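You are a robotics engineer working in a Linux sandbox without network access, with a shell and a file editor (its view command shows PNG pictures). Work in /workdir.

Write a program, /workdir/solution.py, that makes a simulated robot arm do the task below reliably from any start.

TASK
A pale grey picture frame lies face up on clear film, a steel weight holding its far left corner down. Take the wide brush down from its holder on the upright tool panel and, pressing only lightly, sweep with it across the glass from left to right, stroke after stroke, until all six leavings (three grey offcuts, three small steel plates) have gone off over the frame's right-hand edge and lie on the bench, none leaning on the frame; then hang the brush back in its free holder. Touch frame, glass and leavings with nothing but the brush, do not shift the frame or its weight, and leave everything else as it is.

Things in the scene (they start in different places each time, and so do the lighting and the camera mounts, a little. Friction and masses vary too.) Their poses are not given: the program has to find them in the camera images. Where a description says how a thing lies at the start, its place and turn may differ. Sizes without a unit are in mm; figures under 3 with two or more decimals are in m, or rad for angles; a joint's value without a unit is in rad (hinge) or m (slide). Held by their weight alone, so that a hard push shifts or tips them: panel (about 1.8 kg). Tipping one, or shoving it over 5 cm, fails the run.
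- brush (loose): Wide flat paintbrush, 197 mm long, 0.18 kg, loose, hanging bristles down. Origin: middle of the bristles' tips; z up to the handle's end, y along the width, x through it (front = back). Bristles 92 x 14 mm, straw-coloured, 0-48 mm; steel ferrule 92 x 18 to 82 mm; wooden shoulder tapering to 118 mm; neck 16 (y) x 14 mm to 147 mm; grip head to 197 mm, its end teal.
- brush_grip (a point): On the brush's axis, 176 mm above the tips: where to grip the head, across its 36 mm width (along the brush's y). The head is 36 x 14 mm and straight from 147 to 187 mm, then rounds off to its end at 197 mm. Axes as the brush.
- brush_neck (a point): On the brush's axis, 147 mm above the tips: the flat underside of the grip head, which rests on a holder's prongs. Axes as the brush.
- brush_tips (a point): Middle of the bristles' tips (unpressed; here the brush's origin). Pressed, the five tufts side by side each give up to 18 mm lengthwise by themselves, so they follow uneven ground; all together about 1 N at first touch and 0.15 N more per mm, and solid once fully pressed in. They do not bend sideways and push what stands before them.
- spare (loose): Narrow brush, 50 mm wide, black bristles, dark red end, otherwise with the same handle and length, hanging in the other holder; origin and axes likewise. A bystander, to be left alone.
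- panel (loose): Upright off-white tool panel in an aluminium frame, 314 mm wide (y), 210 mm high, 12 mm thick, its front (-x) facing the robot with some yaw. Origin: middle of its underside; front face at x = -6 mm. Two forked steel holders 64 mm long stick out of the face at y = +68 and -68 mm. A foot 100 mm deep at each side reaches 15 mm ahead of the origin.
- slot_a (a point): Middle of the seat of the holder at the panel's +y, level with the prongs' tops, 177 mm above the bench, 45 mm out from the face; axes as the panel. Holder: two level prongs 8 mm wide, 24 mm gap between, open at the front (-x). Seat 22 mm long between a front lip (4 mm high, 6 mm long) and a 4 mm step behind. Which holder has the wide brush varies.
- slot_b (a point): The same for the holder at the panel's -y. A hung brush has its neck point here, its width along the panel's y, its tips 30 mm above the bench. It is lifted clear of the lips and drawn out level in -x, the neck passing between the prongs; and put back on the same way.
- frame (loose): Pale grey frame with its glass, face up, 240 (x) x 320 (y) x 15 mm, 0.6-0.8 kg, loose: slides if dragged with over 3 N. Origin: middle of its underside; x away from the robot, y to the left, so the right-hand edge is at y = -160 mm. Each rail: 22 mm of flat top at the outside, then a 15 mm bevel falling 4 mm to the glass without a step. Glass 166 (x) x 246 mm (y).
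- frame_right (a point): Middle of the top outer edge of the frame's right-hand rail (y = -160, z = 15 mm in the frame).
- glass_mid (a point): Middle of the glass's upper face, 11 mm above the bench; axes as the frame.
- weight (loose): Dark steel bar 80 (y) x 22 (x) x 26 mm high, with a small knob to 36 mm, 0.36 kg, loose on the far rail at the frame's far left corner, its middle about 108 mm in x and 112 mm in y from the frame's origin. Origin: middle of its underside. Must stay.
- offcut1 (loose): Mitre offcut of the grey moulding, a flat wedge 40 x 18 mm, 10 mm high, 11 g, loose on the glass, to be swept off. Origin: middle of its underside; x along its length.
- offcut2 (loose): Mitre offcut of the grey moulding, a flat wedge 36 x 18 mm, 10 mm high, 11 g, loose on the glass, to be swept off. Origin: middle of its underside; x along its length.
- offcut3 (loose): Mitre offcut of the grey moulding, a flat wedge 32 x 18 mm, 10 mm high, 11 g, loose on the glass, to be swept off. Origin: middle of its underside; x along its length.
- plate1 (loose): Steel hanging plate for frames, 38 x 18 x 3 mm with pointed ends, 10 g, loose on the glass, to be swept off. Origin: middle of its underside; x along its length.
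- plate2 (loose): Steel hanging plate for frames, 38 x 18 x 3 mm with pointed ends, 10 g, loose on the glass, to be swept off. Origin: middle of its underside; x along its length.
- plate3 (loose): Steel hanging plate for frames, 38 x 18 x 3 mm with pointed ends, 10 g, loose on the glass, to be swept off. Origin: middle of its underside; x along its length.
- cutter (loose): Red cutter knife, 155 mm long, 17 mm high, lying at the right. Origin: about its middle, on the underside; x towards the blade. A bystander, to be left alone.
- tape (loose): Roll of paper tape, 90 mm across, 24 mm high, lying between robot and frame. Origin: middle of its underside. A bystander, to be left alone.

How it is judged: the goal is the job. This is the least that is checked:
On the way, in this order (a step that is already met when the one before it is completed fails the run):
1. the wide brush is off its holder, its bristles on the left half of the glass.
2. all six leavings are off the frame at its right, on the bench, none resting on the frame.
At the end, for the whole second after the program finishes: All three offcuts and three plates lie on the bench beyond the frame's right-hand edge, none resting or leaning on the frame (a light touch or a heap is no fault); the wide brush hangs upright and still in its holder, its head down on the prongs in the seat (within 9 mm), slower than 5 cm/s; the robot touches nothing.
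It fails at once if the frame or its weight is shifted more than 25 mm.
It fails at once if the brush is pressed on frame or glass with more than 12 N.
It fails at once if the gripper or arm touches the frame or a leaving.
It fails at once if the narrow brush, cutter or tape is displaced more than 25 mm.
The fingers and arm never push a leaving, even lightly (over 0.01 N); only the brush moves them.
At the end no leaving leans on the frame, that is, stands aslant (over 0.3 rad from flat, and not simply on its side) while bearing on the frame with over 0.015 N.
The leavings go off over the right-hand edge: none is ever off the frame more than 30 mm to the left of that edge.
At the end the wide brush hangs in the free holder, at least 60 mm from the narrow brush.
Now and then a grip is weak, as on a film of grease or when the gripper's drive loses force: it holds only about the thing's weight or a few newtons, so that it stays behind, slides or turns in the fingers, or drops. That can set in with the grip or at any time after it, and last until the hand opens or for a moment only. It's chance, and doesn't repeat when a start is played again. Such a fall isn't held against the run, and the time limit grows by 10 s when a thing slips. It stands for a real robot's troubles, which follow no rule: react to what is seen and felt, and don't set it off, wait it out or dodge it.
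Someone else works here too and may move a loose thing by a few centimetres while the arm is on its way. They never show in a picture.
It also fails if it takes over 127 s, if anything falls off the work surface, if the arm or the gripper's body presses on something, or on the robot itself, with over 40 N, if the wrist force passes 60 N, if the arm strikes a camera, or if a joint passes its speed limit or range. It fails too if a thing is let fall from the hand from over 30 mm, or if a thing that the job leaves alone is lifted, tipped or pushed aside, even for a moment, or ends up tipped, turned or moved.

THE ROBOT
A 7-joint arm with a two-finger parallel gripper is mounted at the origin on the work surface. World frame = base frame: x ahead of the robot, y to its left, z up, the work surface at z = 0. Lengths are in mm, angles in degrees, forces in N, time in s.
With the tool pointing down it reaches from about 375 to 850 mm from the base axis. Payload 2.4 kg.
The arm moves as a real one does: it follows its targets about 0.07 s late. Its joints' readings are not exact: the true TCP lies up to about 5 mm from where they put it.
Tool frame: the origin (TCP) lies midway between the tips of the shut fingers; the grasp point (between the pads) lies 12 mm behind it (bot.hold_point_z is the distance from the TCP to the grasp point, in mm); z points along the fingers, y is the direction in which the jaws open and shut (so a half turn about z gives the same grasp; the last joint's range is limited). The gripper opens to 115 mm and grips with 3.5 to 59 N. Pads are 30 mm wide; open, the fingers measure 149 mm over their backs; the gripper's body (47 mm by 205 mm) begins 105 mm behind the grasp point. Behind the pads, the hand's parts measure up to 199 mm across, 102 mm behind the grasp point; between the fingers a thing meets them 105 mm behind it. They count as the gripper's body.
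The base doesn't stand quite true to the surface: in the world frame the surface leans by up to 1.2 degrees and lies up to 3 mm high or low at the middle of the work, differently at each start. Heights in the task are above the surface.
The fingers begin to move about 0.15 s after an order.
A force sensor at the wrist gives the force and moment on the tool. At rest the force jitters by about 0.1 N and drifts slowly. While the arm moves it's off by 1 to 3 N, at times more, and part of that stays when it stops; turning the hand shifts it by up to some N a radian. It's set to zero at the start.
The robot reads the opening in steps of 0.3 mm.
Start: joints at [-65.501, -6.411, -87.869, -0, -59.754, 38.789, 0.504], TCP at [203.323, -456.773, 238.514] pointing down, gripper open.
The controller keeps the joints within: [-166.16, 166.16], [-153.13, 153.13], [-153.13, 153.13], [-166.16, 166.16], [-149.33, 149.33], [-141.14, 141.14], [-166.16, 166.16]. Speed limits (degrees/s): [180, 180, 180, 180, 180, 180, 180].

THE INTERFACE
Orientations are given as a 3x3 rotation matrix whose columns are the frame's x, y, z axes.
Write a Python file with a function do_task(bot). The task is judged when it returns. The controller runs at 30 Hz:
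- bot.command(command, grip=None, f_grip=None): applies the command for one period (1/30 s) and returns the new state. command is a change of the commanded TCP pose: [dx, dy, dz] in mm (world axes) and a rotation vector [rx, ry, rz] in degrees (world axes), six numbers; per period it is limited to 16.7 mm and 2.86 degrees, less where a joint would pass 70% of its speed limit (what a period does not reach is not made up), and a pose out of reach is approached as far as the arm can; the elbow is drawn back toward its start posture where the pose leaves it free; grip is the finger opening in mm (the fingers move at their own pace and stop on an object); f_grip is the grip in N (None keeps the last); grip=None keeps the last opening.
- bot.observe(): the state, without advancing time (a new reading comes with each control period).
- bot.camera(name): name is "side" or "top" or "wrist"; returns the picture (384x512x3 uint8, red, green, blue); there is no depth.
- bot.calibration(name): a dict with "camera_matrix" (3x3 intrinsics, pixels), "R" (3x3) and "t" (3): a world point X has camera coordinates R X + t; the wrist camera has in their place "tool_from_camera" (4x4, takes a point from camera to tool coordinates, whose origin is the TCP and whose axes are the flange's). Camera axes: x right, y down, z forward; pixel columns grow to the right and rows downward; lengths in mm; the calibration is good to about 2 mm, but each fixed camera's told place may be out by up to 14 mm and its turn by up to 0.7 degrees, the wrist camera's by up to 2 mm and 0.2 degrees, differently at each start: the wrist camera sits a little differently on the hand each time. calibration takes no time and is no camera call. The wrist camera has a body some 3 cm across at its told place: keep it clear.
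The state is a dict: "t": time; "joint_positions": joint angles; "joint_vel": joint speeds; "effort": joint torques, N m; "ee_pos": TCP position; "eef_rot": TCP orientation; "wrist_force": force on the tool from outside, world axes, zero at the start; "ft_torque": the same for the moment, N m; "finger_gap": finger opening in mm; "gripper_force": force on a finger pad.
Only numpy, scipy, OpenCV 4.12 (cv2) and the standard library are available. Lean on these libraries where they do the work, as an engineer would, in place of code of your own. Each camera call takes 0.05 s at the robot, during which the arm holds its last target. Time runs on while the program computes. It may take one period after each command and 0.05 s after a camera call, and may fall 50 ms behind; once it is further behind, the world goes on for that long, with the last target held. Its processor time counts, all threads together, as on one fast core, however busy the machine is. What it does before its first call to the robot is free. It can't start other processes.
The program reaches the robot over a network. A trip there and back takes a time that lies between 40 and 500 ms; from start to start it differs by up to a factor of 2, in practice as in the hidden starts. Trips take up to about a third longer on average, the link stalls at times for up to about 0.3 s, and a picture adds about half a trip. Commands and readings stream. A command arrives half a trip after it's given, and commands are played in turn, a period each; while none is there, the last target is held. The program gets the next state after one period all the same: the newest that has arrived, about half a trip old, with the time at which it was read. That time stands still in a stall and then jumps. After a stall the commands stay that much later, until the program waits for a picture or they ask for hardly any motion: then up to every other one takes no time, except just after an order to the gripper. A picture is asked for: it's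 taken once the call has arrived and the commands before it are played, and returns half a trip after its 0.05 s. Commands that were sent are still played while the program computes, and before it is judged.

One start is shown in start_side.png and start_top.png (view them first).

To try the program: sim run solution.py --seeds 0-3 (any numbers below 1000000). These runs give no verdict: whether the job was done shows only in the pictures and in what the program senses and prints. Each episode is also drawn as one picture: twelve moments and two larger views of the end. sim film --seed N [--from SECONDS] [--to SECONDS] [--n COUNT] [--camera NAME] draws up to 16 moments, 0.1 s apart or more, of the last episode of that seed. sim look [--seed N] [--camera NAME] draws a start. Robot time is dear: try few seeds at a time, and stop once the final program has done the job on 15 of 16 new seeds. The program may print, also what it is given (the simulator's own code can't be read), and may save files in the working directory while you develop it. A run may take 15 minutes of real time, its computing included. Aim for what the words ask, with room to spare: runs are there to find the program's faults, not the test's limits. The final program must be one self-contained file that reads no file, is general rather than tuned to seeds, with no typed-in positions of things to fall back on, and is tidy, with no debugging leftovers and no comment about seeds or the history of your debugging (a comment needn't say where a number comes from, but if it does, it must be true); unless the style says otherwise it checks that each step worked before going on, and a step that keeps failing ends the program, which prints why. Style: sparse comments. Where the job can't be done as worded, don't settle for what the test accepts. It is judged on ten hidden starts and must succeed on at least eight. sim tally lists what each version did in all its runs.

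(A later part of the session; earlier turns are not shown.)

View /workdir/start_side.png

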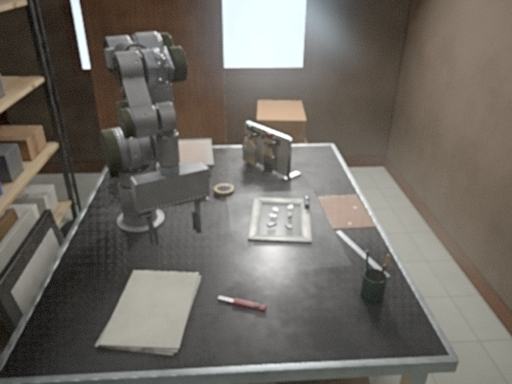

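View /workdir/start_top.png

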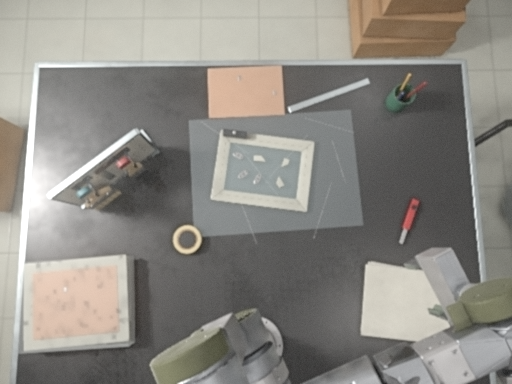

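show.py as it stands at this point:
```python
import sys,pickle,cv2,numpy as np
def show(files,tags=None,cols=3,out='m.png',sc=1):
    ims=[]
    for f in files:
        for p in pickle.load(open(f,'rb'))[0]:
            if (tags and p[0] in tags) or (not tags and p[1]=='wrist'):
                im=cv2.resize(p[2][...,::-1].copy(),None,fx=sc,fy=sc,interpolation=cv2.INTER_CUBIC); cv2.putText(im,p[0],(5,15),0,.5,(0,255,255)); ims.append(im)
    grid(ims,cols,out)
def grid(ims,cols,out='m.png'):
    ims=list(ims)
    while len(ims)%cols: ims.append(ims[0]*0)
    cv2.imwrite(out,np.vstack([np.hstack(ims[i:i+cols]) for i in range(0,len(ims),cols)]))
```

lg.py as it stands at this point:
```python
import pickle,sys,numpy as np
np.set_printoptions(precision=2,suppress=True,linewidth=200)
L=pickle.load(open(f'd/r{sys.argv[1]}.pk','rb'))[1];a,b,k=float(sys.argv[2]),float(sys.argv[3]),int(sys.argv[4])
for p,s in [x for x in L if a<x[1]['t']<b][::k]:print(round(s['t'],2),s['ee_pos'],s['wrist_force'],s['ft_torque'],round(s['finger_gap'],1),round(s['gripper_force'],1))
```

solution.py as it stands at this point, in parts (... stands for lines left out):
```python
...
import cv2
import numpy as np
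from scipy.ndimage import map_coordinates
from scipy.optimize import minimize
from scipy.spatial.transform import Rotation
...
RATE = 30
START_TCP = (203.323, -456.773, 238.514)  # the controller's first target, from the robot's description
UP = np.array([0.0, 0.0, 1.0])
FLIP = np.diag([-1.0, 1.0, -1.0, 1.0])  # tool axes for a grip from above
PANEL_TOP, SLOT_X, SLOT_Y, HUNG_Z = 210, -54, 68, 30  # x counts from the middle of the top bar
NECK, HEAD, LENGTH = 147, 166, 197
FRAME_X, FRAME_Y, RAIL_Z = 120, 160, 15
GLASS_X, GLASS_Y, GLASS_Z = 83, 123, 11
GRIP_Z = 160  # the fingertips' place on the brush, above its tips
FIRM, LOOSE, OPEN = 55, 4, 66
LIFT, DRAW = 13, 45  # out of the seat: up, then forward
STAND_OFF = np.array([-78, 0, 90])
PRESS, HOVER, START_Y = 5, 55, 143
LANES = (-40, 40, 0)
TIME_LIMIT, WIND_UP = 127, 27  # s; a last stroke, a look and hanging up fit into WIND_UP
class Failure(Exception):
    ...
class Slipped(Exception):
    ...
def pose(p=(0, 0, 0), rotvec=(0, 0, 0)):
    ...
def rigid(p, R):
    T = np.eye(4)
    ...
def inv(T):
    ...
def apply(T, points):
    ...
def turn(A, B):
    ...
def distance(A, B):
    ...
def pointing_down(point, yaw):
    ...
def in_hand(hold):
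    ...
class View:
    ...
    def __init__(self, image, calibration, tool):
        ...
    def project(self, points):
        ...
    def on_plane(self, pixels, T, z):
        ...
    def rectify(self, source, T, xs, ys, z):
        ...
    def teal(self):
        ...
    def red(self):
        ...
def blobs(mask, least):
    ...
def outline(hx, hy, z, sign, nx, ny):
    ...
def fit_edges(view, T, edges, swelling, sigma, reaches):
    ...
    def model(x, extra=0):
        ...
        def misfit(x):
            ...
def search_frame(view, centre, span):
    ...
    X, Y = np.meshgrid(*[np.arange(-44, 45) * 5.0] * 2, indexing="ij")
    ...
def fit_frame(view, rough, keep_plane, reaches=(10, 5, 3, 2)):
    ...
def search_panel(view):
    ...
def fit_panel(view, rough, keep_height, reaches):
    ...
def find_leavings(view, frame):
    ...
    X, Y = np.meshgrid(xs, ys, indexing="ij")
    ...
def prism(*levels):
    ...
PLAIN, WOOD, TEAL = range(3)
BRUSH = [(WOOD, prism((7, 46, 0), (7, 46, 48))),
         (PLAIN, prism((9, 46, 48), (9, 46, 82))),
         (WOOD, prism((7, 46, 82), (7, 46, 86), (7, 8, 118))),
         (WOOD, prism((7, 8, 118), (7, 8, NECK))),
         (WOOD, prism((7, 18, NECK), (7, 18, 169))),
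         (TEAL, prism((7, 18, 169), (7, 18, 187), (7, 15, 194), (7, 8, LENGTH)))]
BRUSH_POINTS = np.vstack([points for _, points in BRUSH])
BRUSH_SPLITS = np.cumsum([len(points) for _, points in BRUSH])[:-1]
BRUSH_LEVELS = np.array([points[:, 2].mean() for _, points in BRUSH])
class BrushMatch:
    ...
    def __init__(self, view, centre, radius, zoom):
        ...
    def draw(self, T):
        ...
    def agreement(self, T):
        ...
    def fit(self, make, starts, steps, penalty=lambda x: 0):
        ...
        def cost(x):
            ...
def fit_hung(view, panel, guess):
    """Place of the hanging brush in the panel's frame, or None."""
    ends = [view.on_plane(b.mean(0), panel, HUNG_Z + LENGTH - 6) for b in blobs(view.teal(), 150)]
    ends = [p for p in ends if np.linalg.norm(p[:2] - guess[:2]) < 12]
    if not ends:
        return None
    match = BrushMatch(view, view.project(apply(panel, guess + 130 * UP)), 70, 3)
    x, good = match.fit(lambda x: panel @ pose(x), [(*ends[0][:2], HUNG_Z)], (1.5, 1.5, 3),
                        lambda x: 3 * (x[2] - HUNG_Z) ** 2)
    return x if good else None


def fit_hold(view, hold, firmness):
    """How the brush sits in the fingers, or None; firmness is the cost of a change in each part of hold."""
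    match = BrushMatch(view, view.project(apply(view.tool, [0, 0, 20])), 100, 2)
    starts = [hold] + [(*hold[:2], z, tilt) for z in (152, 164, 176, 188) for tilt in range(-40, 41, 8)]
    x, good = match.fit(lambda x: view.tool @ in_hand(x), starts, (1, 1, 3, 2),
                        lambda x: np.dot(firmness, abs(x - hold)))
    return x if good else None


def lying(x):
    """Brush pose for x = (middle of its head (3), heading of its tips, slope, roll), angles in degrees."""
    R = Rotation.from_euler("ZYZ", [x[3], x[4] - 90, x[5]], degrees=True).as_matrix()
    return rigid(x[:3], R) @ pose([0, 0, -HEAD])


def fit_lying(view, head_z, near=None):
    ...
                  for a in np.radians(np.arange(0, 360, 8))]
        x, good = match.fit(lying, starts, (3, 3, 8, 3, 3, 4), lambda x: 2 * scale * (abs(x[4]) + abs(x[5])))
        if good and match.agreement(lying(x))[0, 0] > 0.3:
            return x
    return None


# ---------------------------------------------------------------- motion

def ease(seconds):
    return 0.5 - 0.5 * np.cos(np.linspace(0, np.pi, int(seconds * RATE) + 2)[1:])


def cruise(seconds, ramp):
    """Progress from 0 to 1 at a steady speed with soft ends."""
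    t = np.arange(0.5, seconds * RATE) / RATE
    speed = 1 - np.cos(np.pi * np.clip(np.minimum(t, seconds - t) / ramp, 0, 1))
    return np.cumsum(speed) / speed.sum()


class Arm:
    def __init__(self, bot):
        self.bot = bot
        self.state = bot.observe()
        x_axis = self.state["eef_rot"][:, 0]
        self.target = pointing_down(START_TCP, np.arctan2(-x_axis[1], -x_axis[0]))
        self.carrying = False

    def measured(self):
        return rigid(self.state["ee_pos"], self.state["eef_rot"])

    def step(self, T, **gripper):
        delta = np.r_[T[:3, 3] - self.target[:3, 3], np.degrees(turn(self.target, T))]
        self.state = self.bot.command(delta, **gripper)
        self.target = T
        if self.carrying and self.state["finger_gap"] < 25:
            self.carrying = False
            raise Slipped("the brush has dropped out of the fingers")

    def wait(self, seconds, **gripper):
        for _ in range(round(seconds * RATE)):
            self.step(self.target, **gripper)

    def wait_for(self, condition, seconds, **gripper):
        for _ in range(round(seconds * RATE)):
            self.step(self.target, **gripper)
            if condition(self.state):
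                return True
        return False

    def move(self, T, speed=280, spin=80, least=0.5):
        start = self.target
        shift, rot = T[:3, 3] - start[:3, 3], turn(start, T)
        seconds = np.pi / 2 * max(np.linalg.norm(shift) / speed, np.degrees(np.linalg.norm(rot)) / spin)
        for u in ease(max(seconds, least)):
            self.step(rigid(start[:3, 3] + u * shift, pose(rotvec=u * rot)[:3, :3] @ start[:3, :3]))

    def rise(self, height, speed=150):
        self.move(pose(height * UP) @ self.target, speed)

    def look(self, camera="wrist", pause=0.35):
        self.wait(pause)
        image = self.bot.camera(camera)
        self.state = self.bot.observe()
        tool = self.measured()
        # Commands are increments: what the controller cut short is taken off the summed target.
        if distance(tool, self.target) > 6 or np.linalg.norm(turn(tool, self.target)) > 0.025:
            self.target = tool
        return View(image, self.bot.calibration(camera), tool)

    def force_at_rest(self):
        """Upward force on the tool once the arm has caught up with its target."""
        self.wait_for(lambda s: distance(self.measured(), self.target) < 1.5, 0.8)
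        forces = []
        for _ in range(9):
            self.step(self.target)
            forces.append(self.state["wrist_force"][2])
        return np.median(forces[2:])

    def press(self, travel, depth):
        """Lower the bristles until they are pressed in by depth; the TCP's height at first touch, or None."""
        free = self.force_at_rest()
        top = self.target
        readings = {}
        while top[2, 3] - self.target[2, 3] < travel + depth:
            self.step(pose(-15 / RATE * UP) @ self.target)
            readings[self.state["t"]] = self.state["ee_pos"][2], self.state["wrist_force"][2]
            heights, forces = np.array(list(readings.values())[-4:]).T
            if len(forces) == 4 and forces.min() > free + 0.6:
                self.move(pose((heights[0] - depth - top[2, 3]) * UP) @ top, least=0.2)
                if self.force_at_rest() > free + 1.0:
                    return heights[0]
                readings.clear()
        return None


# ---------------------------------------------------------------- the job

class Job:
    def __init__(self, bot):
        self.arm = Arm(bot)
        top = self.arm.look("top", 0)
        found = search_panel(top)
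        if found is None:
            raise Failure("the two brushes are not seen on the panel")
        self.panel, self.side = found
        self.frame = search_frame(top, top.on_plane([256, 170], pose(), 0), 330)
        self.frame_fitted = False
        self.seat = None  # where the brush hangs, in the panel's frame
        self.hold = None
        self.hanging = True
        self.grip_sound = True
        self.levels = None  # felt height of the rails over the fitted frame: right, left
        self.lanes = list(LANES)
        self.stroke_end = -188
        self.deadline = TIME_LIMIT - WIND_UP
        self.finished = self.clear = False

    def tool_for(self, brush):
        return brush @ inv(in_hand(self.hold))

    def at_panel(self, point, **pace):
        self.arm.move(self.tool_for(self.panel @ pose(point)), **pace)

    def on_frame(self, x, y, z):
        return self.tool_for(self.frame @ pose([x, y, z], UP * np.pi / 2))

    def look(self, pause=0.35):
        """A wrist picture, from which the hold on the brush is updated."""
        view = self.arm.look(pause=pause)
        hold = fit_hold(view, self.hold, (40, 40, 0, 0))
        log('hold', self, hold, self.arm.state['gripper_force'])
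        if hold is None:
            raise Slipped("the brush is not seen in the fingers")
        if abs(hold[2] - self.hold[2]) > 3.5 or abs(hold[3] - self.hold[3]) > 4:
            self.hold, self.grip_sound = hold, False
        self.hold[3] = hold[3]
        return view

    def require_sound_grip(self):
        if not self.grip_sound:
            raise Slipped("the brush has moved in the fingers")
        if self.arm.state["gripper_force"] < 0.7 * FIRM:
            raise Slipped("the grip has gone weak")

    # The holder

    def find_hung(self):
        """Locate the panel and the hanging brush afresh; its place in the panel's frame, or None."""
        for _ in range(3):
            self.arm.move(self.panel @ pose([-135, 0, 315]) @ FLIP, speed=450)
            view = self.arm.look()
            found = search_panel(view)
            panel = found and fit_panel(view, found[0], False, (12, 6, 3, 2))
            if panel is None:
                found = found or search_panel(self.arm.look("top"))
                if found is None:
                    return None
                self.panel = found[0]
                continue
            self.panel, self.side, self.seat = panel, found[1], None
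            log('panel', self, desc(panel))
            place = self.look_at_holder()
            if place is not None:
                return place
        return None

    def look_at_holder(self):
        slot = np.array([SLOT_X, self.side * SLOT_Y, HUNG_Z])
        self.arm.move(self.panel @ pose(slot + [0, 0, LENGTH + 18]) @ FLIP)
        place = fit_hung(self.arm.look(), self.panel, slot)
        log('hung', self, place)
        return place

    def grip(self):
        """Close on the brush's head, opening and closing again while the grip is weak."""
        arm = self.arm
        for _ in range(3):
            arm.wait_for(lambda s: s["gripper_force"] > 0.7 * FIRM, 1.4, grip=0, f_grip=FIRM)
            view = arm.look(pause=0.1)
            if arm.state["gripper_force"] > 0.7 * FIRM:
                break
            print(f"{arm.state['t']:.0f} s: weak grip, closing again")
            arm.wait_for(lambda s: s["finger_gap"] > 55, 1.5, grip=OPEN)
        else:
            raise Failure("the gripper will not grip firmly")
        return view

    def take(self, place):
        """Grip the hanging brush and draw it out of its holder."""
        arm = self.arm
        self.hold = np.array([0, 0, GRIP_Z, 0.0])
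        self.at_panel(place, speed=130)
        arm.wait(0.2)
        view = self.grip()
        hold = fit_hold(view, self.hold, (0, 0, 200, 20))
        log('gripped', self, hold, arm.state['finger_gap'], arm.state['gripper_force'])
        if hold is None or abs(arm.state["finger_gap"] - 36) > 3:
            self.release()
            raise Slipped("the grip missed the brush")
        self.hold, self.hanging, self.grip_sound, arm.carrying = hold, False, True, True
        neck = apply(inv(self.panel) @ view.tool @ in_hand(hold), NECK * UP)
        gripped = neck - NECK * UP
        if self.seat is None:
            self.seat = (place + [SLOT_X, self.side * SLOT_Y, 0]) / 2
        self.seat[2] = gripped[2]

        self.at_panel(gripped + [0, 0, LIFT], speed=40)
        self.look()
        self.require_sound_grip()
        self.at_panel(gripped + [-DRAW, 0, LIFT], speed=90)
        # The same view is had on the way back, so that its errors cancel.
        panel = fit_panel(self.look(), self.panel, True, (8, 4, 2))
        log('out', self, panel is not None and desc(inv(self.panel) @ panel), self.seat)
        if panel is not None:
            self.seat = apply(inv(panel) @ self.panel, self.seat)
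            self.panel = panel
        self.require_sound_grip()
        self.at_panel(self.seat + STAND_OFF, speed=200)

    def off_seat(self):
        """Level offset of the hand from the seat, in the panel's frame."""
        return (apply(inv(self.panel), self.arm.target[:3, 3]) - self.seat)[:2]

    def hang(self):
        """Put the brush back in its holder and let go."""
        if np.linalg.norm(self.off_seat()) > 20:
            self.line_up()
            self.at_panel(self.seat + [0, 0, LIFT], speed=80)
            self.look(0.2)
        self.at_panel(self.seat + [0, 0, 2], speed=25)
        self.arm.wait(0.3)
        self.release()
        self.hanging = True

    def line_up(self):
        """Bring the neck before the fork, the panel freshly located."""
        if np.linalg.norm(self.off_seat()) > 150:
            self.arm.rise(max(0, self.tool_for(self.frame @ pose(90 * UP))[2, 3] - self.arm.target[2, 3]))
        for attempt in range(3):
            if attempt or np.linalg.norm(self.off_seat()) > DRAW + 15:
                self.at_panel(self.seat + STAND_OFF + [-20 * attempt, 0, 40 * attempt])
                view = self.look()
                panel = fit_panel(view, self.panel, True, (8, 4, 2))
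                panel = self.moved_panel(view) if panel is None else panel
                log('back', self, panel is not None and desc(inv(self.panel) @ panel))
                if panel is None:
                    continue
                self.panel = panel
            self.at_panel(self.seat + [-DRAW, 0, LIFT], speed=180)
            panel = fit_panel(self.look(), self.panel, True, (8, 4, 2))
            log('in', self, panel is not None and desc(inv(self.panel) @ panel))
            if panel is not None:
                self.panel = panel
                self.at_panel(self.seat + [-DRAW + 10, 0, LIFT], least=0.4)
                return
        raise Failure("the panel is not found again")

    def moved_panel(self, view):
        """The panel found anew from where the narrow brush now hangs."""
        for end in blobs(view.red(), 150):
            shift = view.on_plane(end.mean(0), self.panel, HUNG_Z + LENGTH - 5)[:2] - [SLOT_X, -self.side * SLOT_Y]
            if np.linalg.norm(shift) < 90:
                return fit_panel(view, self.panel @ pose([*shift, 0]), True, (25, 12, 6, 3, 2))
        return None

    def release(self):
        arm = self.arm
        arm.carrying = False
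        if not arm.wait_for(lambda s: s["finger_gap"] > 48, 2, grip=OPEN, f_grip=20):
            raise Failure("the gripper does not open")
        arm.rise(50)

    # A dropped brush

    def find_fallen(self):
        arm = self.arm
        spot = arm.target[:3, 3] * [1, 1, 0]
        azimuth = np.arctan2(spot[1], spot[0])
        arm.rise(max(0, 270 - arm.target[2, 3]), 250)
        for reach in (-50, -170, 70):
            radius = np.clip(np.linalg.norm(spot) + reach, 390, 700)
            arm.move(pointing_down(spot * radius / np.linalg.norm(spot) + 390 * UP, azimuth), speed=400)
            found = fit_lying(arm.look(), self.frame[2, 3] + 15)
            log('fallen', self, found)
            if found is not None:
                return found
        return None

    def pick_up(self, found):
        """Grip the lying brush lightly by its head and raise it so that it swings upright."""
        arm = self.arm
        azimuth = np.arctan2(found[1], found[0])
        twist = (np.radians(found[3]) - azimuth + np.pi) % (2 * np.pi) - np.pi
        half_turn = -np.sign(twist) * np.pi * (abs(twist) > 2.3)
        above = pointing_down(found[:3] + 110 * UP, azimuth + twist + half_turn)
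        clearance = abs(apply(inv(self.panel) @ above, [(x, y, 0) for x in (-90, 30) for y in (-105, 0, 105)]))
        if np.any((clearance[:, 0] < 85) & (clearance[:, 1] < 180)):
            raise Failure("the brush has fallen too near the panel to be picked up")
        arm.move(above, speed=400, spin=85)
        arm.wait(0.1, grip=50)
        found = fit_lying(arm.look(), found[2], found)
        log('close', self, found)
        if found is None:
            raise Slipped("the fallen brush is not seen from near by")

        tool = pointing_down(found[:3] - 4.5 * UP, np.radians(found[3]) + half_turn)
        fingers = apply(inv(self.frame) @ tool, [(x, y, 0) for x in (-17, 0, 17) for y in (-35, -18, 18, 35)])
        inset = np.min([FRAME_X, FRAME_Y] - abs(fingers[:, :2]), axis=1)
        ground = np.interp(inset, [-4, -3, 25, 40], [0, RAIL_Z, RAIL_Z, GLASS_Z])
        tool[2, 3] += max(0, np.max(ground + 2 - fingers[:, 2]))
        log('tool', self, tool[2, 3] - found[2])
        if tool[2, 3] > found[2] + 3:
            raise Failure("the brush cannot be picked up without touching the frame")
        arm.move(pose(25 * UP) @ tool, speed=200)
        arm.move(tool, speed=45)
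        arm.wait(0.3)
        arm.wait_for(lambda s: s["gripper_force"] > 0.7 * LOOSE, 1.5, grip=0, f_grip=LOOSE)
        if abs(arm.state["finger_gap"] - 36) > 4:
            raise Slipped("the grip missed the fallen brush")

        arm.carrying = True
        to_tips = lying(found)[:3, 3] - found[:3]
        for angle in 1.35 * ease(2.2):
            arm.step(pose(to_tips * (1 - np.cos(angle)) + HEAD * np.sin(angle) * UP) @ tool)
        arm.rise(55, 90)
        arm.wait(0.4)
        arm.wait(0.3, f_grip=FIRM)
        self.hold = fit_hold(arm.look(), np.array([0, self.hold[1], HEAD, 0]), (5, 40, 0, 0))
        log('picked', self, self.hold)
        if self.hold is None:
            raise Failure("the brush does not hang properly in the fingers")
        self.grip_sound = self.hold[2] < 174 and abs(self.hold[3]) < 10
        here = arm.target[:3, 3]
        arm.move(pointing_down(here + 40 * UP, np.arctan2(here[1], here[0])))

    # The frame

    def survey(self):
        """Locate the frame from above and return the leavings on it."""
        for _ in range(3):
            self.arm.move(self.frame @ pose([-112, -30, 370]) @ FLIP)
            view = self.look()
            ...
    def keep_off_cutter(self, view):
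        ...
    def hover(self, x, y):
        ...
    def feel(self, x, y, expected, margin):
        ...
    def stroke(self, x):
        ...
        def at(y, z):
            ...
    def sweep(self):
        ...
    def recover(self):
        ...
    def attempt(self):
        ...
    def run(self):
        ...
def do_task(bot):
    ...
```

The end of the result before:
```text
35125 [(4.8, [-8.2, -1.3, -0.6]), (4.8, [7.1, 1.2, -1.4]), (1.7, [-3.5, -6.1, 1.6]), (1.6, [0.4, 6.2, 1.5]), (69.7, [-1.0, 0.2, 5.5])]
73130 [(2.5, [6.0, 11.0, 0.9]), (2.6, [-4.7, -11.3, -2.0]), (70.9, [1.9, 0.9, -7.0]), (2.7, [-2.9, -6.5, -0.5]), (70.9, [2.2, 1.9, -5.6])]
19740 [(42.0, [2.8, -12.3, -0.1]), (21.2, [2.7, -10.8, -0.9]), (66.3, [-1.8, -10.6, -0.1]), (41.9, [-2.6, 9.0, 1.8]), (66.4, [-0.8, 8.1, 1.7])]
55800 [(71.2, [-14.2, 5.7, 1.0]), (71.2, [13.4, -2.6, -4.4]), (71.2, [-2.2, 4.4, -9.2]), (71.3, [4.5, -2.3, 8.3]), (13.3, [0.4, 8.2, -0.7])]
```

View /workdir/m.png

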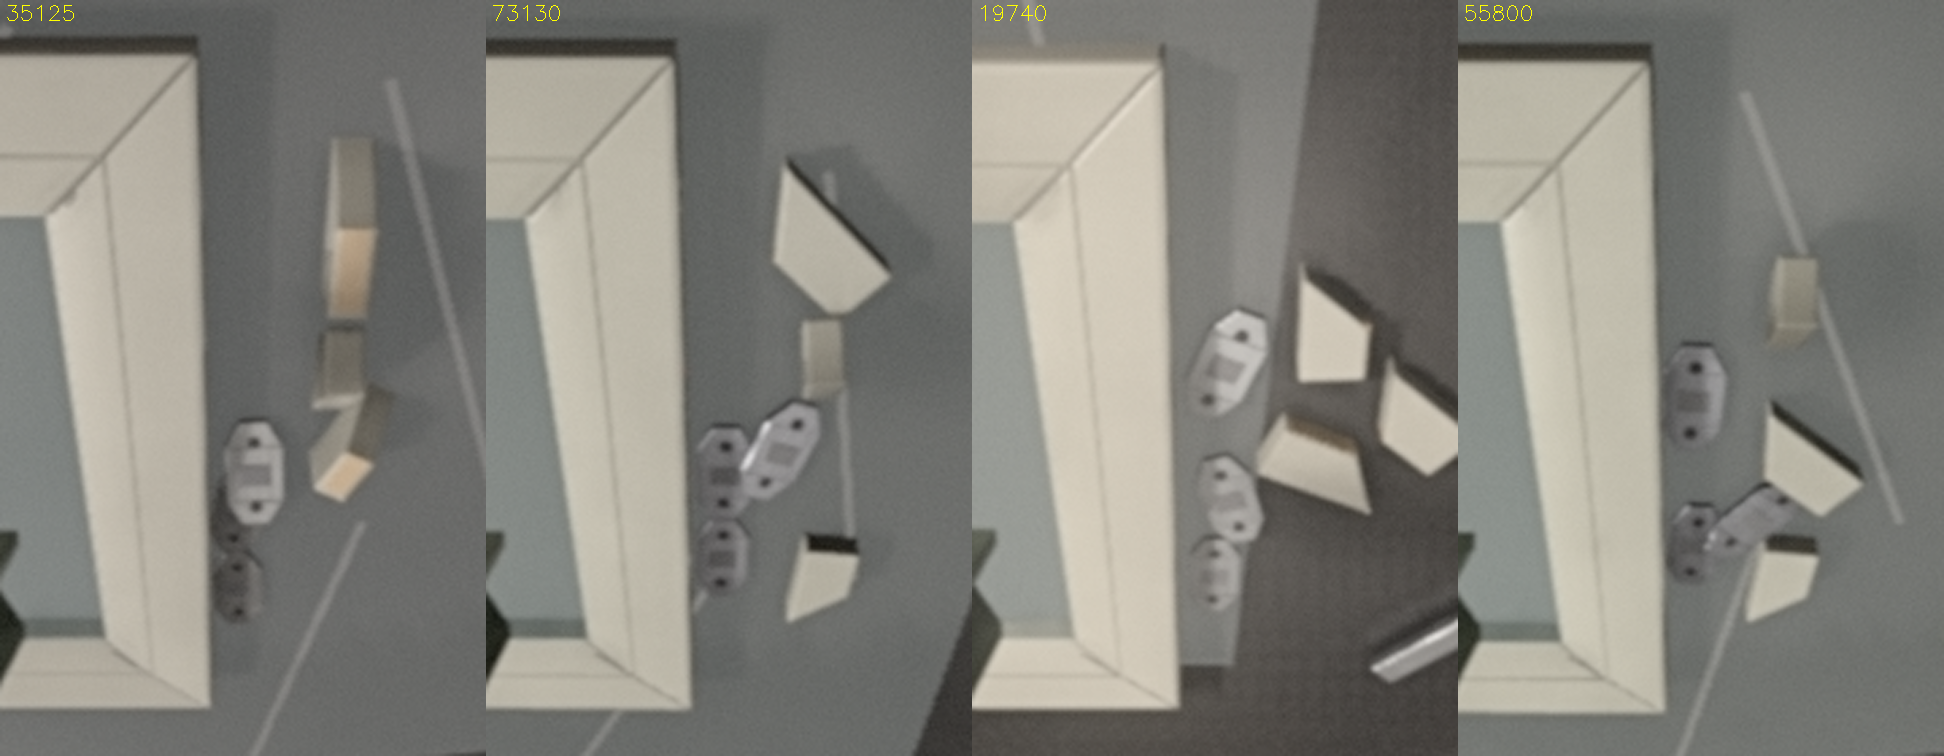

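```bash
cd /workdir; sed -i 's/^    r=_Rec(bot); key=\(.*\)$/    global DROP\n    r=_Rec(bot); key=\1; DROP=DROPS.get(key)/; s/^DROP=None/DROP=None;DROPS={}/' rec.py
cat solution.py rec.py > dev.py; echo "DROPS={35125:12.6,73130:23.3,55800:29.5}" >> dev.py; sim run dev.py --seeds 7,8,10 | grep -v "hover"
```

```text
seed 7: ran (19.84 s, 0.81 s of it while the program computed)
  peaks (forces smoothed over 0.04 s; joint_speed as a share of its limit): {'wrist_N': 6.5, 'joint_speed': 0.46}
  printed:
    3.9 panel [477.75 334.49   6.46] ypr [36.54  0.    0.  ]
    5.5 hung [-55.14 -70.68  31.15]
    7.8 gripped [ -0.79   0.49 160.    -0.52] 35.73 55.0
    9.4 hold [ -0.8    0.48 159.95  -0.67] 55.0
    11.2 hold [ -0.82   0.52 160.2   -0.7 ] 55.0
    11.2 out [ 0.47  0.38 -0.  ] ypr [-0.07  0.   -0.  ] [-54.57 -69.34  30.66]
    14.5 hold None 0.0
    15 s: the brush is not seen in the fingers
    15 s: the brush has dropped out of the fingers
    18.1 fallen [358.28 186.18  29.14 286.26   6.43  -0.38]
    stopped: the brush has fallen too near the panel to be picked up
    END 18.3667
    saved 35125
seed 8: ran (34.42 s, 1.68 s of it while the program computed)
  peaks (forces smoothed over 0.04 s; joint_speed as a share of its limit): {'wrist_N': 8.05, 'joint_speed': 0.47}
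  printed:
    3.9 panel [611.53 338.54  -2.09] ypr [23.  0. -0.]
    5.5 hung [-59.82  65.59  28.6 ]
    7.7 gripped [ -0.09   0.36 160.     0.35] 35.73 55.0
    9.1 hold [ -0.09   0.37 160.16   0.36] 55.0
    10.8 hold [ -0.12   0.36 160.41   0.13] 55.0
    10.8 out [-1.1   0.01 -0.  ] ypr [0.06 0.   0.  ] [-56.91  66.8   28.5 ]
    15.1 hold [ -0.1    0.37 160.61   0.4 ] 55.0
    15.1 frame [551.96 -89.55   1.26] ypr [5.86 0.47 0.14] 0.96
    15.1 leavings [array([ 41., -52.]), array([-44., -81.]), array([-38.,  54.]), array([24., 73.]), array([27.,  5.]), array([-32.,  -8.])] -188
    17.6 hold [ -0.09   0.21 158.81  -0.18] 55.0
    21.5 feel -6.51
    24.1 hold [ -0.12   0.49 211.3    0.26] 0.0
    24 s: the brush has moved in the fingers
    25 s: the brush has dropped out of the fingers
    29.4 fallen None
    31.0 fallen None
    32.7 fallen None
    stopped: the dropped brush is not found lying anywhere near
    END 32.9917
    saved 73130
seed 10: stopped at 63.22 s: the arm or the gripper's body pressed on something with over 40 N (63.22 s, 2.56 s of it while the program computed)
  peaks (forces smoothed over 0.04 s; joint_speed as a share of its limit): {'wrist_N': 46.42, 'joint_speed': 0.72}
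  printed:
    4.2 panel [522.5  424.06   7.54] ypr [28.7  0.   0. ]
    5.8 hung [-53.01 -68.59  30.09]
    8.1 gripped [ -0.3    1.5  160.     0.64] 35.73 55.0
    9.8 hold [ -0.4    1.46 163.1    1.2 ] 55.0
    11.7 hold [ -0.34   1.5  165.6    0.99] 55.0
    11.7 out [ 1.17  0.28 -0.  ] ypr [ 0.08 -0.   -0.  ] [-53.5  -68.3   29.73]
    12 s: the brush has moved in the fingers
    13.2 hold [ -0.35   1.52 165.64   0.99] 55.0
    13.2 in [-0.03 -1.01 -0.  ] ypr [-0.1  0.  -0. ]
    15.2 hold [ -0.37   1.53 165.67   0.99] 55.0
    18.9 hung [-55.15 -67.93  28.85]
    21.4 gripped [  0.6    1.46 160.     0.91] 35.73 55.0
    22.9 hold [  0.58   1.49 160.69   1.17] 55.0
    24.6 hold [  0.5    1.33 160.95   1.17] 55.0
    24.6 out [ 0.04  0.96 -0.  ] ypr [ 0.02  0.   -0.  ] [-54.76 -68.5   28.35]
    28.6 hold [  0.38   1.56 161.68   1.11] 55.0
    28.6 frame [579.81 -76.77   0.26] ypr [-8.67  0.56  0.51] 0.96
    28.6 leavings [array([-20., -67.]), array([-39.,  12.]), array([ 37., -62.]), array([-39.,  76.]), array([30., 81.]), array([30., 19.])] -188
    31 s: the brush has dropped out of the fingers
    35.7 fallen [652.53 -32.05  10.09 220.15   1.36   3.43]
    38.4 close [687.23 -26.04  39.1    2.69 -25.57  -0.55]
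    38.4 tool -4.5
    43 s: the grip missed the fallen brush
    48.7 fallen None
    51.8 fallen [654.58 -38.32  26.24 221.22  -0.21   2.13]
    54.4 close [653.38 -38.52  19.67 220.54  -2.94   0.7 ]
    54.4 tool -3.08
    60 s: the grip missed the fallen brush
    saved 55800
seed 7 drawn, picture: /workdir/pics/film_16_7.png
seed 8 drawn, picture: /workdir/pics/film_16_8.png
seed 10 drawn, picture: /workdir/pics/film_16_10.png
3 run
```

```bash
cd /workdir; cat > sh2.py <<'E'
import sys
from show import *
ims=[]
for a in sys.argv[1:]:
    k,lo,hi=(a.split(':')+['999'])[:3]
    for p in pickle.load(open(f'd/r{k}.pk','rb'))[0]:
        if float(lo)<=p[4]['t']<=float(hi):
            im=p[2][...,::-1].copy();cv2.putText(im,k+' '+p[0],(5,15),0,.5,(0,255,255));ims.append(im)
grid(ims,4)
E
python3 sh2.py 35125:14 73130:24 55800:30; python3 lg.py 55800 56 64 6; python3 lg.py 55800 8 12 10; python3 lg.py 73130 23 26 3
```

View /workdir/m.png

```text
56.02 [559.37  82.35 254.91] [ 1.54 -2.76 -0.16] [-0.17 -0.04 -0.08] 50.1 0.0
56.22 [539.76  88.44 233.46] [ 2.15 -1.98 -0.02] [-0.17 -0.04 -0.1 ] 50.1 0.0
56.42 [516.93  94.54 212.95] [ 1.15 -2.78 -0.75] [-0.18 -0.02 -0.09] 50.1 0.0
56.63 [490.8  100.31 193.47] [ 1.41 -2.54 -0.37] [-0.19 -0.03 -0.08] 50.1 0.0
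56.83 [467.86 104.26 178.85] [ 1.52 -1.8  -0.26] [-0.17 -0.04 -0.08] 50.1 0.0
57.02 [449.04 106.69 168.1 ] [ 2.1  -2.25 -1.02] [-0.19 -0.03 -0.08] 50.1 0.0
57.23 [434.43 107.83 160.2 ] [ 1.51 -2.63 -0.74] [-0.19 -0.03 -0.08] 50.1 0.0
57.43 [425.91 108.06 155.32] [ 1.88 -2.65 -0.48] [-0.19 -0.03 -0.07] 50.1 0.0
57.58 [424.57 108.17 154.41] [ 2.26 -2.6  -0.25] [-0.17 -0.05 -0.1 ] 50.1 0.0
57.83 [422.58 108.53 150.53] [ 2.07 -3.05 -0.36] [-0.2  -0.05 -0.08] 50.1 0.0
58.02 [419.8  110.25 143.9 ] [ 1.94 -2.63 -0.38] [-0.19 -0.05 -0.08] 50.1 0.0
58.2 [417.41 111.7  138.41] [ 1.98 -2.64 -0.77] [-0.19 -0.04 -0.08] 50.1 0.0
58.44 [415.86 112.57 134.85] [ 1.87 -2.79 -0.48] [-0.19 -0.04 -0.09] 50.1 0.0
58.63 [415.75 112.55 134.6 ] [ 1.87 -2.68 -0.53] [-0.2  -0.04 -0.07] 50.1 0.0
58.81 [415.77 112.55 134.6 ] [ 1.97 -2.76 -0.47] [-0.18 -0.06 -0.09] 48.5 0.0
58.97 [415.76 112.54 134.6 ] [ 1.94 -2.71 -0.51] [-0.18 -0.05 -0.1 ] 31.6 0.0
59.15 [415.76 112.55 134.6 ] [ 1.94 -2.79 -0.43] [-0.2  -0.05 -0.07] 8.9 0.0
59.42 [415.76 112.55 134.6 ] [ 1.84 -2.71 -0.5 ] [-0.19 -0.04 -0.09] 0.6 0.0
59.57 [415.77 112.55 134.6 ] [ 2.   -2.67 -0.53] [-0.19 -0.05 -0.09] 0.6 0.0
59.83 [415.86 112.52 134.72] [ 1.89 -2.71 -0.43] [-0.19 -0.04 -0.1 ] 0.6 0.0
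59.95 [415.93 112.51 134.86] [ 2.02 -2.77 -0.42] [-0.19 -0.05 -0.09] 0.6 0.0
60.24 [415.98 112.51 134.92] [ 2.   -2.68 -0.49] [-0.19 -0.05 -0.09] 0.6 0.0
60.42 [415.97 112.5  134.92] [ 1.96 -2.81 -0.49] [-0.19 -0.03 -0.08] 13.9 0.0
60.57 [415.98 112.5  134.93] [ 1.95 -2.82 -0.49] [-0.2  -0.05 -0.09] 31.3 0.0
60.77 [415.97 112.51 134.92] [ 1.98 -2.76 -0.41] [-0.19 -0.05 -0.08] 57.1 0.0
61.01 [415.98 112.51 134.92] [ 1.9  -2.81 -0.48] [-0.19 -0.04 -0.09] 65.9 0.0
61.23 [416.42 113.41 139.54] [ 2.67 -2.27 -1.02] [-0.2  -0.12 -0.11] 65.9 0.0
61.41 [415.26 113.95 164.29] [ 1.73 -2.59 -0.28] [-0.2  -0.04 -0.08] 65.9 0.0
61.58 [415.94 113.94 183.72] [ 1.62 -2.52  0.54] [-0.16 -0.03 -0.1 ] 65.9 0.0
61.79 [414.98 112.94 188.98] [ 1.7  -2.86 -1.92] [-0.22 -0.04 -0.09] 65.9 0.0
61.98 [415.41 112.64 213.88] [ 1.95 -2.83 -1.54] [-0.2  -0.05 -0.08] 65.9 0.0
62.19 [415.64 112.46 257.72] [ 2.1  -2.75 -0.67] [-0.2  -0.04 -0.08] 65.9 0.0
62.44 [415.79 112.41 318.67] [ 2.5  -1.64 -0.59] [-0.2  -0.03 -0.1 ] 65.9 0.0
62.61 [415.77 112.45 354.26] [ 2.41 -2.47 -0.45] [-0.17 -0.05 -0.09] 65.9 0.0
62.84 [415.68 112.56 384.91] [ 2.28 -2.42  0.32] [-0.16 -0.03 -0.1 ] 65.9 0.0
63.02 [414.95 112.44 389.4 ] [ 2.74 -2.7  -1.87] [-0.19 -0.11 -0.08] 65.9 0.0
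8.34 [508.9  338.27 197.27] [ 2.09 -3.19  0.76] [ 0.09  0.08 -0.09] 35.7 55.0
8.68 [508.96 338.31 197.29] [ 1.88 -3.43  0.46] [ 0.04  0.14 -0.09] 35.7 55.0
9.02 [509.18 338.53 202.83] [ 2.04 -2.82 -1.77] [ 0.07  0.07 -0.11] 35.7 55.0
9.97 [509.11 337.98 210.31] [ 2.14 -3.01 -1.81] [ 0.09  0.08 -0.09] 35.7 55.0
10.3 [509.19 338.02 211.08] [ 2.22 -2.92 -1.72] [ 0.09  0.04 -0.1 ] 35.7 55.0
10.69 [488.89 326.82 211.22] [ 1.93 -3.14 -2.16] [ 0.08  0.08 -0.1 ] 35.7 55.0
11.8 [469.49 316.73 210.74] [ 2.33 -2.96 -2.03] [ 0.06  0.08 -0.1 ] 35.7 55.0
23.02 [536.26 -99.69 218.5 ] [10.14 10.31 -3.19] [ 0.07 -0.04 -0.06] 35.7 55.0
23.12 [528.31 -68.57 218.89] [ 8.81  9.49 -1.1 ] [ 0.02  0.01 -0.05] 35.7 55.0
23.2 [522.74 -45.58 219.12] [ 9.05 10.53 -1.85] [ 0.09 -0.   -0.05] 35.7 55.0
23.33 [513.65  -8.71 219.48] [ 8.51  9.41 -2.37] [ 0.11  0.01 -0.07] 35.7 55.0
23.43 [507.98  14.27 219.62] [ 8.59 10.55 -1.76] [ 0.12  0.02 -0.06] 35.7 55.0
23.53 [503.62  32.17 219.67] [ 8.77 10.2  -1.94] [ 0.15  0.01 -0.06] 35.7 55.0
23.63 [500.99  44.01 219.44] [ 8.69 10.66 -1.89] [ 0.16  0.02 -0.05] 35.7 55.0
24.31 [499.85  48.79 217.87] [ 9.21  9.56 -0.2 ] [ 0.04  0.01 -0.08] 50.1 0.0
24.39 [499.82  49.01 217.49] [ 9.05  9.74 -0.13] [ 0.04 -0.01 -0.06] 50.1 0.0
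24.51 [499.76  49.01 217.22] [ 9.12  9.77 -0.15] [ 0.03 -0.   -0.05] 50.1 0.0
24.62 [499.54  48.97 217.19] [ 9.72  9.76 -0.27] [ 0.03 -0.04 -0.05] 50.1 0.0
24.72 [497.81  48.54 221.17] [ 9.11  9.55 -2.25] [ 0.02  0.02 -0.07] 48.5 0.0
24.81 [499.04  48.52 232.47] [ 8.91  9.51 -0.32] [ 0.04 -0.05 -0.06] 39.6 0.0
24.91 [499.55  48.42 246.69] [ 9.04  9.71 -0.09] [ 0.03 -0.02 -0.05] 27.4 0.0
25.02 [499.92  48.39 263.72] [ 9.86 10.04  0.25] [ 0.03 -0.01 -0.06] 14.1 0.0
25.11 [500.22  48.4  277.88] [ 9.88  9.42 -0.33] [ 0.04 -0.   -0.07] 3.3 0.0
25.2 [501.5   48.42 288.61] [10.09  9.38  0.93] [ 0.01 -0.11 -0.05] 0.6 0.0
25.31 [500.18  48.21 294.07] [9.08 9.53 1.05] [ 0.    0.04 -0.05] 0.6 0.0
25.41 [499.63  48.4  293.12] [ 8.91  9.64 -0.95] [ 0.04  0.05 -0.06] 3.9 0.0
25.48 [499.93  48.34 293.42] [ 9.47 10.12 -0.46] [ 0.03 -0.04 -0.06] 11.9 0.0
25.6 [499.85  48.31 293.38] [ 9.4   9.75 -0.61] [ 0.03 -0.01 -0.06] 26.0 0.0
25.71 [500.19  48.38 293.95] [9.57 9.89 0.45] [ 0.03 -0.04 -0.06] 39.6 0.0
25.79 [499.86  48.37 293.5 ] [ 9.05  9.58 -0.21] [ 0.03  0.01 -0.06] 49.9 0.0
25.89 [499.98  48.33 293.68] [ 9.17  9.8  -0.01] [ 0.03 -0.   -0.06] 61.8 0.0
```

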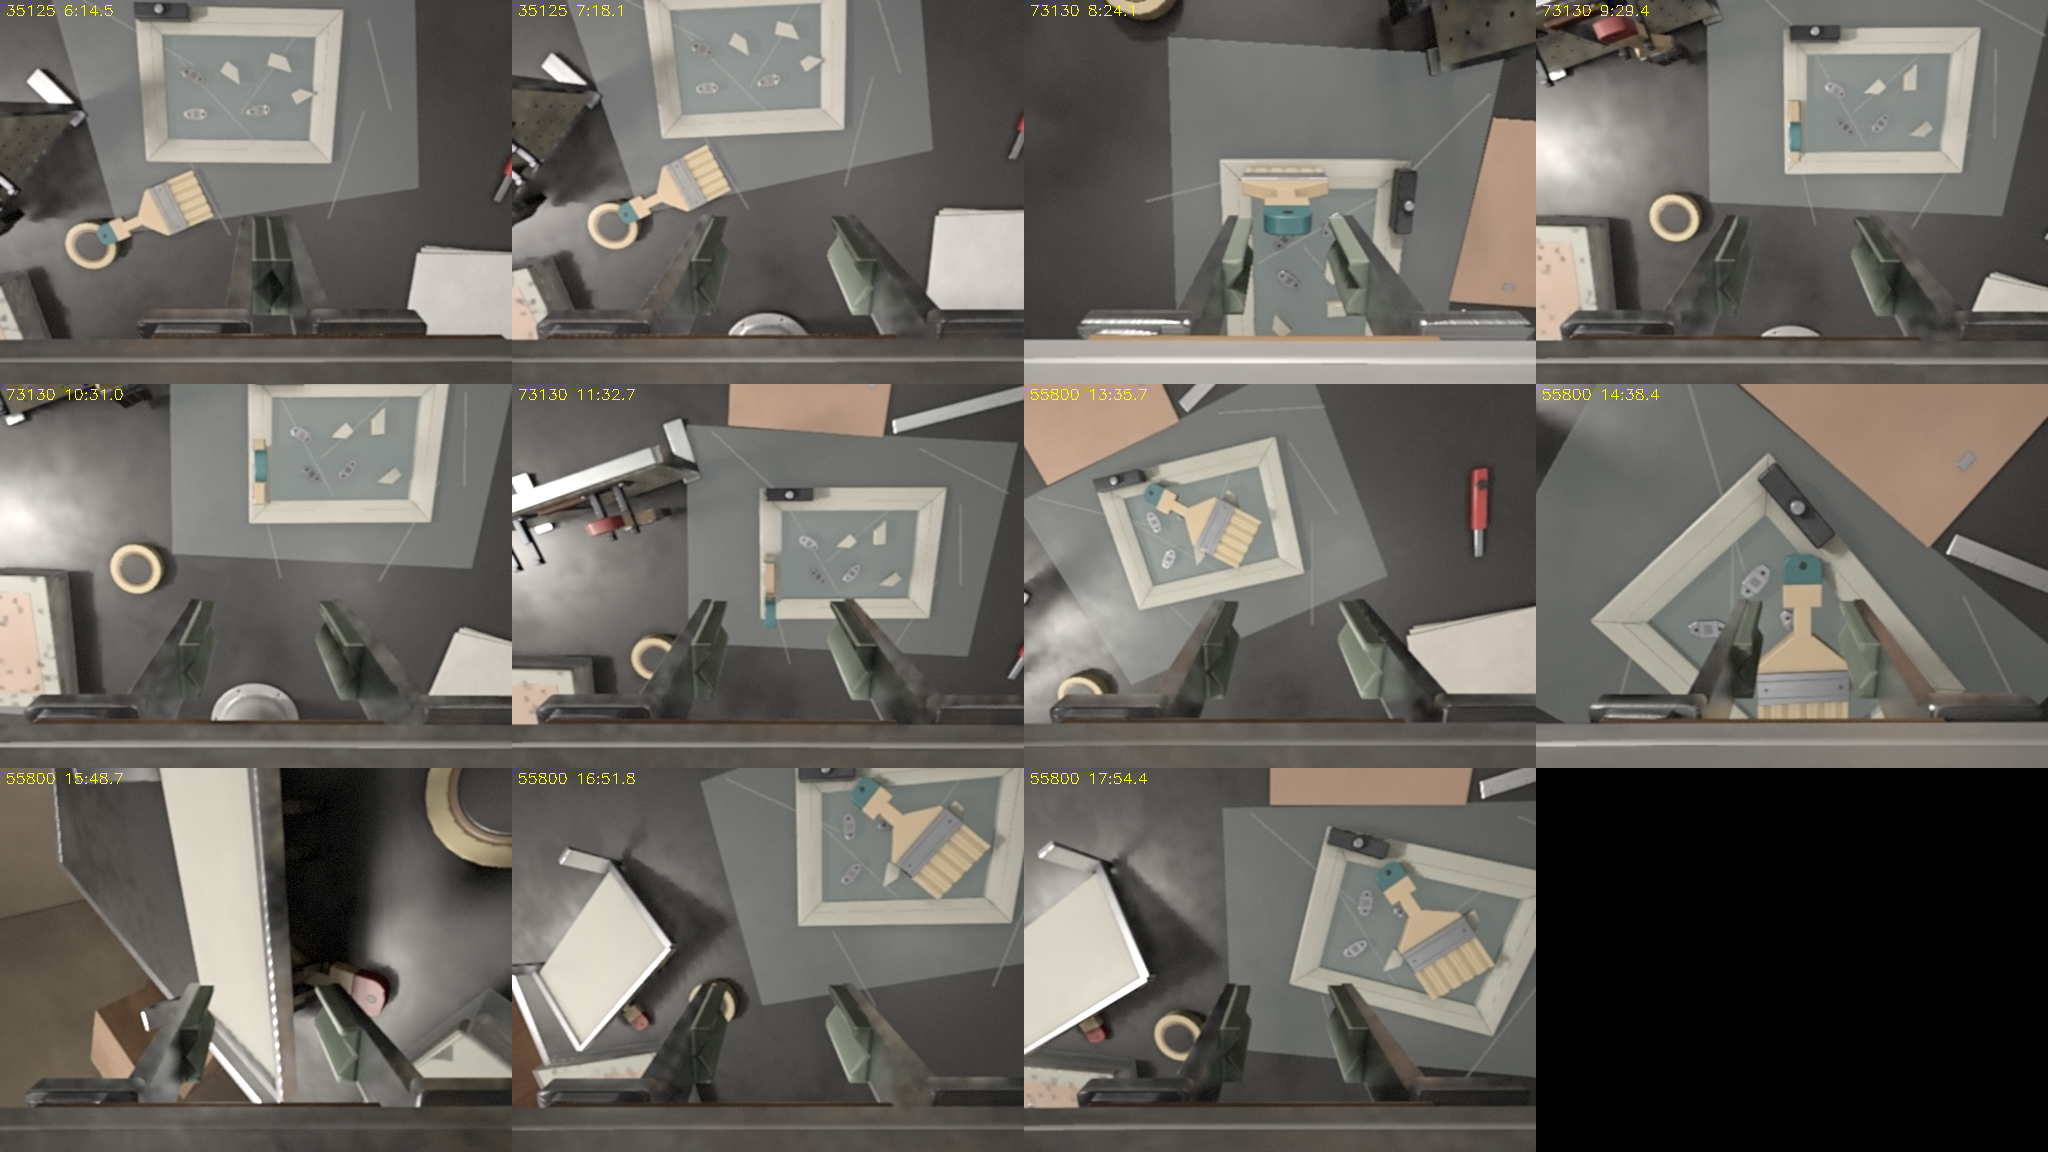

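```bash
cd /workdir; cat > p2.py <<'E'
s=open('solution.py').read()
def between(a,b,new):
    global s
    i=s.index(a);j=s.index(b,i);s=s[:i]+new+s[j:]
def rep(a,b):
    global s
    assert s.count(a)==1,a
    s=s.replace(a,b)
between('def lying(x):','# ---------------------------------------------------------------- motion','''def fallen(x):
    """Brush pose for x = (middle of its head (3), heading of its tips, slope, roll), angles in degrees."""
    R = Rotation.from_euler("ZYZ", [x[3], x[4] - 90, x[5]], degrees=True).as_matrix()
    return rigid(x[:3], R) @ pose([0, 0, -HEAD])


def fit_fallen(view, ground, before=None):
    """Parameters for fallen() of the brush, lying or standing, or None; before is an earlier estimate."""
    for end in blobs(view.teal(), 60)[:3]:
        guesses = [(ground + 8, 0), (ground + HEAD, 90)] if before is None else [(before[2], before[4])]
        headings = np.arange(0, 360, 8) if before is None else before[3] + np.arange(-12, 13, 3)
        scale = view.K[0, 0] / (view.camera[2, 3] - ground)
        match = BrushMatch(view, end.mean(0), int(230 * scale), 2 if scale < 0.8 else 1)
        results = []
        for z, slope in guesses:
            starts = []
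            for heading in headings:
                axis = fallen([0, 0, 0, heading, slope, 0])[:3, 2]
                teal = view.on_plane(end.mean(0), pose(), z + 7 + 20 * axis[2])
                starts.append((*(teal - 17 * axis)[:2], z, heading, slope, 0))
            x, good = match.fit(fallen, starts, (3, 3, 6, 3, 3, 3),
                                lambda x: scale ** 2 * (abs(x[2] - z) + abs(x[4] - slope) + 5 * abs(x[5])))
            agreement = match.agreement(fallen(x))
            if good and agreement[0, 0] > 0.25:
                results.append((agreement.prod(1).sum(), x))
        if results:
            x = max(results, key=lambda r: r[0])[1]
            if before is None or (np.linalg.norm(x[:3] - before[:3]) < 45 and abs(x[3] - before[3]) < 15):
                return x
    return None


''')
rep("fit_lying(arm.look(), self.frame[2, 3] + 15)","fit_fallen(arm.look(), self.frame[2, 3] + 8)")
between('    def pick_up(self, found):','    # The frame\n','''    def hits_panel(self, tool):
        body = [(x, y, 0) for x in (-25, 25) for y in range(-105, 106, 15)] + [(-95, -20, 0), (-95, 20, 0)]
        x, y, _ = apply(inv(self.panel) @ tool, body).T
        return np.any((x < 20) & np.where(abs(y) < 110, x > -82, (abs(y) < 170) & (x > -20)))

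    def approach_fallen(self, found):
        """Bring the open fingers around the fallen brush's head; returns the refined estimate."""
        arm = self.arm
        standing = found[4] > 60
        twist = (found[3] - np.degrees(np.arctan2(found[1], found[0])) + 180) % 360 - 180
        half_turn = np.pi * (abs(twist) > (90 if standing else 130))
        above = pointing_down(found[:3] + (75 if standing else 140) * UP, np.radians(found[3]) + half_turn)
        if not standing and self.hits_panel(above):
            raise Failure("the brush has fallen too near the panel to be picked up")
        if half_turn and not standing:
            above = above @ pose([125, 0, 0])
        arm.wait(0.1, grip=115)
        arm.move(above, speed=400, spin=85)
        found = fit_fallen(arm.look(), self.frame[2, 3] + 8, found)
        log('close', self, found)
        if found is None:
            raise Slipped("the fallen brush is not seen from near by")

        tool = pointing_down(found[:3] - 4.5 * UP, np.radians(found[3]) + half_turn)
        fingers = apply(inv(self.frame) @ tool, [(x, y, 0) for x in (-17, 0, 17) for y in (-35, -18, 18, 35)])
        inset = np.min([FRAME_X, FRAME_Y] - abs(fingers[:, :2]), axis=1)
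        lowest = np.interp(inset, [-4, -3, 25, 40], [2, RAIL_Z + 2, RAIL_Z + 2, GLASS_Z + 4])
        tool[2, 3] += max(0, np.max(lowest - fingers[:, 2]))
        log('tool', self, tool[2, 3] - found[2])
        if tool[2, 3] > found[2] + 4:
            raise Failure("the brush cannot be picked up without touching the frame")
        arm.wait(0.1, grip=OPEN if standing else 50)
        arm.move(pose(45 * UP) @ tool, speed=200, least=0.8)
        arm.move(tool, speed=60)
        arm.wait(0.3)
        return found

    def pick_up(self, found):
        """Grip the fallen brush lightly by its head and raise it about its tips, so that it swings upright."""
        arm = self.arm
        found = self.approach_fallen(found)
        arm.wait_for(lambda s: s["gripper_force"] > 0.7 * LOOSE, 1.5, grip=0, f_grip=LOOSE)
        if abs(arm.state["finger_gap"] - 36) > 4:
            raise Slipped("the grip missed the fallen brush")
        arm.carrying = True
        start, slope = arm.target, np.radians(found[4])
        heading = pose(rotvec=np.radians(found[3]) * UP)[:3, 0]
        if slope < 1.3:
            for angle in slope + (1.4 - slope) * ease(2.2):
                shift = (np.cos(slope) - np.cos(angle)) * heading + (np.sin(angle) - np.sin(slope)) * UP
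                arm.step(pose(HEAD * shift) @ start)
            arm.rise(30, 60)
            arm.wait(0.4)
        arm.wait(0.3, f_grip=FIRM)
        arm.rise(40)
        self.hold = fit_hold(arm.look(), np.array([0, self.hold[1], HEAD, 0]), (5, 40, 0, 0))
        log('picked', self, self.hold)
        if self.hold is None:
            raise Failure("the brush does not hang properly in the fingers")
        self.grip_sound = self.hold[2] < 174 and abs(self.hold[3]) < 10
        here = arm.target[:3, 3]
        arm.move(pointing_down(here + 30 * UP, np.arctan2(here[1], here[0])))

''')
rep('''        if hold is None:
            raise Slipped("the brush is not seen in the fingers")
        if abs(hold[2] - self.hold[2]) > 3.5 or abs(hold[3] - self.hold[3]) > 4:
            self.hold, self.grip_sound = hold, False
        self.hold[3] = hold[3]
''','''        if hold is None:
            self.grip_sound = False
        elif abs(hold[2] - self.hold[2]) > 3.5 or abs(hold[3] - self.hold[3]) > 4:
            self.hold, self.grip_sound = hold, False
        else:
            self.hold[3] = hold[3]
''')
rep('''        # Commands are increments: what''','''        if distance(tool, self.target) > 40 or np.linalg.norm(turn(tool, self.target)) > 0.2:
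            raise Failure("the arm has not reached its target")
        # Commands are increments: what''')
rep("the dropped brush is not found lying anywhere near","the dropped brush is not found")
rep("return x if good else None\n\n\ndef fallen","return x if good and x[2] < LENGTH else None\n\n\ndef fallen")
open('solution.py','w').write(s)
E
python3 p2.py; cat > t7.py <<'E'
from solution import *
import pickle,time
np.set_printoptions(precision=1,suppress=True,linewidth=200)
def load(f): return [View(p[2],p[3],rigid(p[4]['ee_pos'],p[4]['eef_rot'])) for p in pickle.load(open(f,'rb'))[0]]
if __name__=='__main__':
  for k,ii in ((35125,(6,7)),(73130,(9,10,11,8)),(55800,(13,14,16,17))):
    vs=load(f'd/r{k}.pk');b=None
    for i in ii:
        t=time.time();x=fit_fallen(vs[i],10);print(k,i,x,None if b is None else fit_fallen(vs[i],10,b),round(time.time()-t,2))
        b=x if b is None else b
E
python3 t7.py
```

```text
35125 6 [359.2 186.   31.3 286.3   4.8  -2.1] None 0.53
35125 7 [356.4 189.1  21.  286.2   7.3  -0.6] [358.8 186.   30.5 285.8   7.4   0. ] 0.72
73130 9 [495.6  49.  173.5  95.7  90.9   0.4] None 0.57
73130 10 [495.6  48.4 169.4  95.6  90.4   0.1] [496.3  48.4 168.9  96.3  90.6  -0.6] 0.81
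73130 11 [494.7  50.8 177.4  95.5  90.9  -0.2] [493.4  50.6 174.8  96.6  91.1  -0.1] 0.67
73130 8 [498.1  49.1 176.5  96.9  90.8  -0.9] [498.7  46.3 168.9  98.5  89.9  -2.1] 1.3
55800 13 [652.3 -32.9  12.3 220.4  -0.1   0.1] None 0.53
55800 14 [685.5 -25.9  39.4   3.6 -26.2   9.3] [647.6 -41.6  20.  220.5   0.    0.9] 0.6
55800 16 [654.5 -38.9  24.  221.1  -0.1   0.9] [655.1 -39.7  19.8 220.8  -2.    1.3] 0.8
55800 17 [653.8 -37.4  25.1 220.8  -1.3   1.6] [653.6 -38.4  20.8 220.4  -2.5   1.1] 0.93
```

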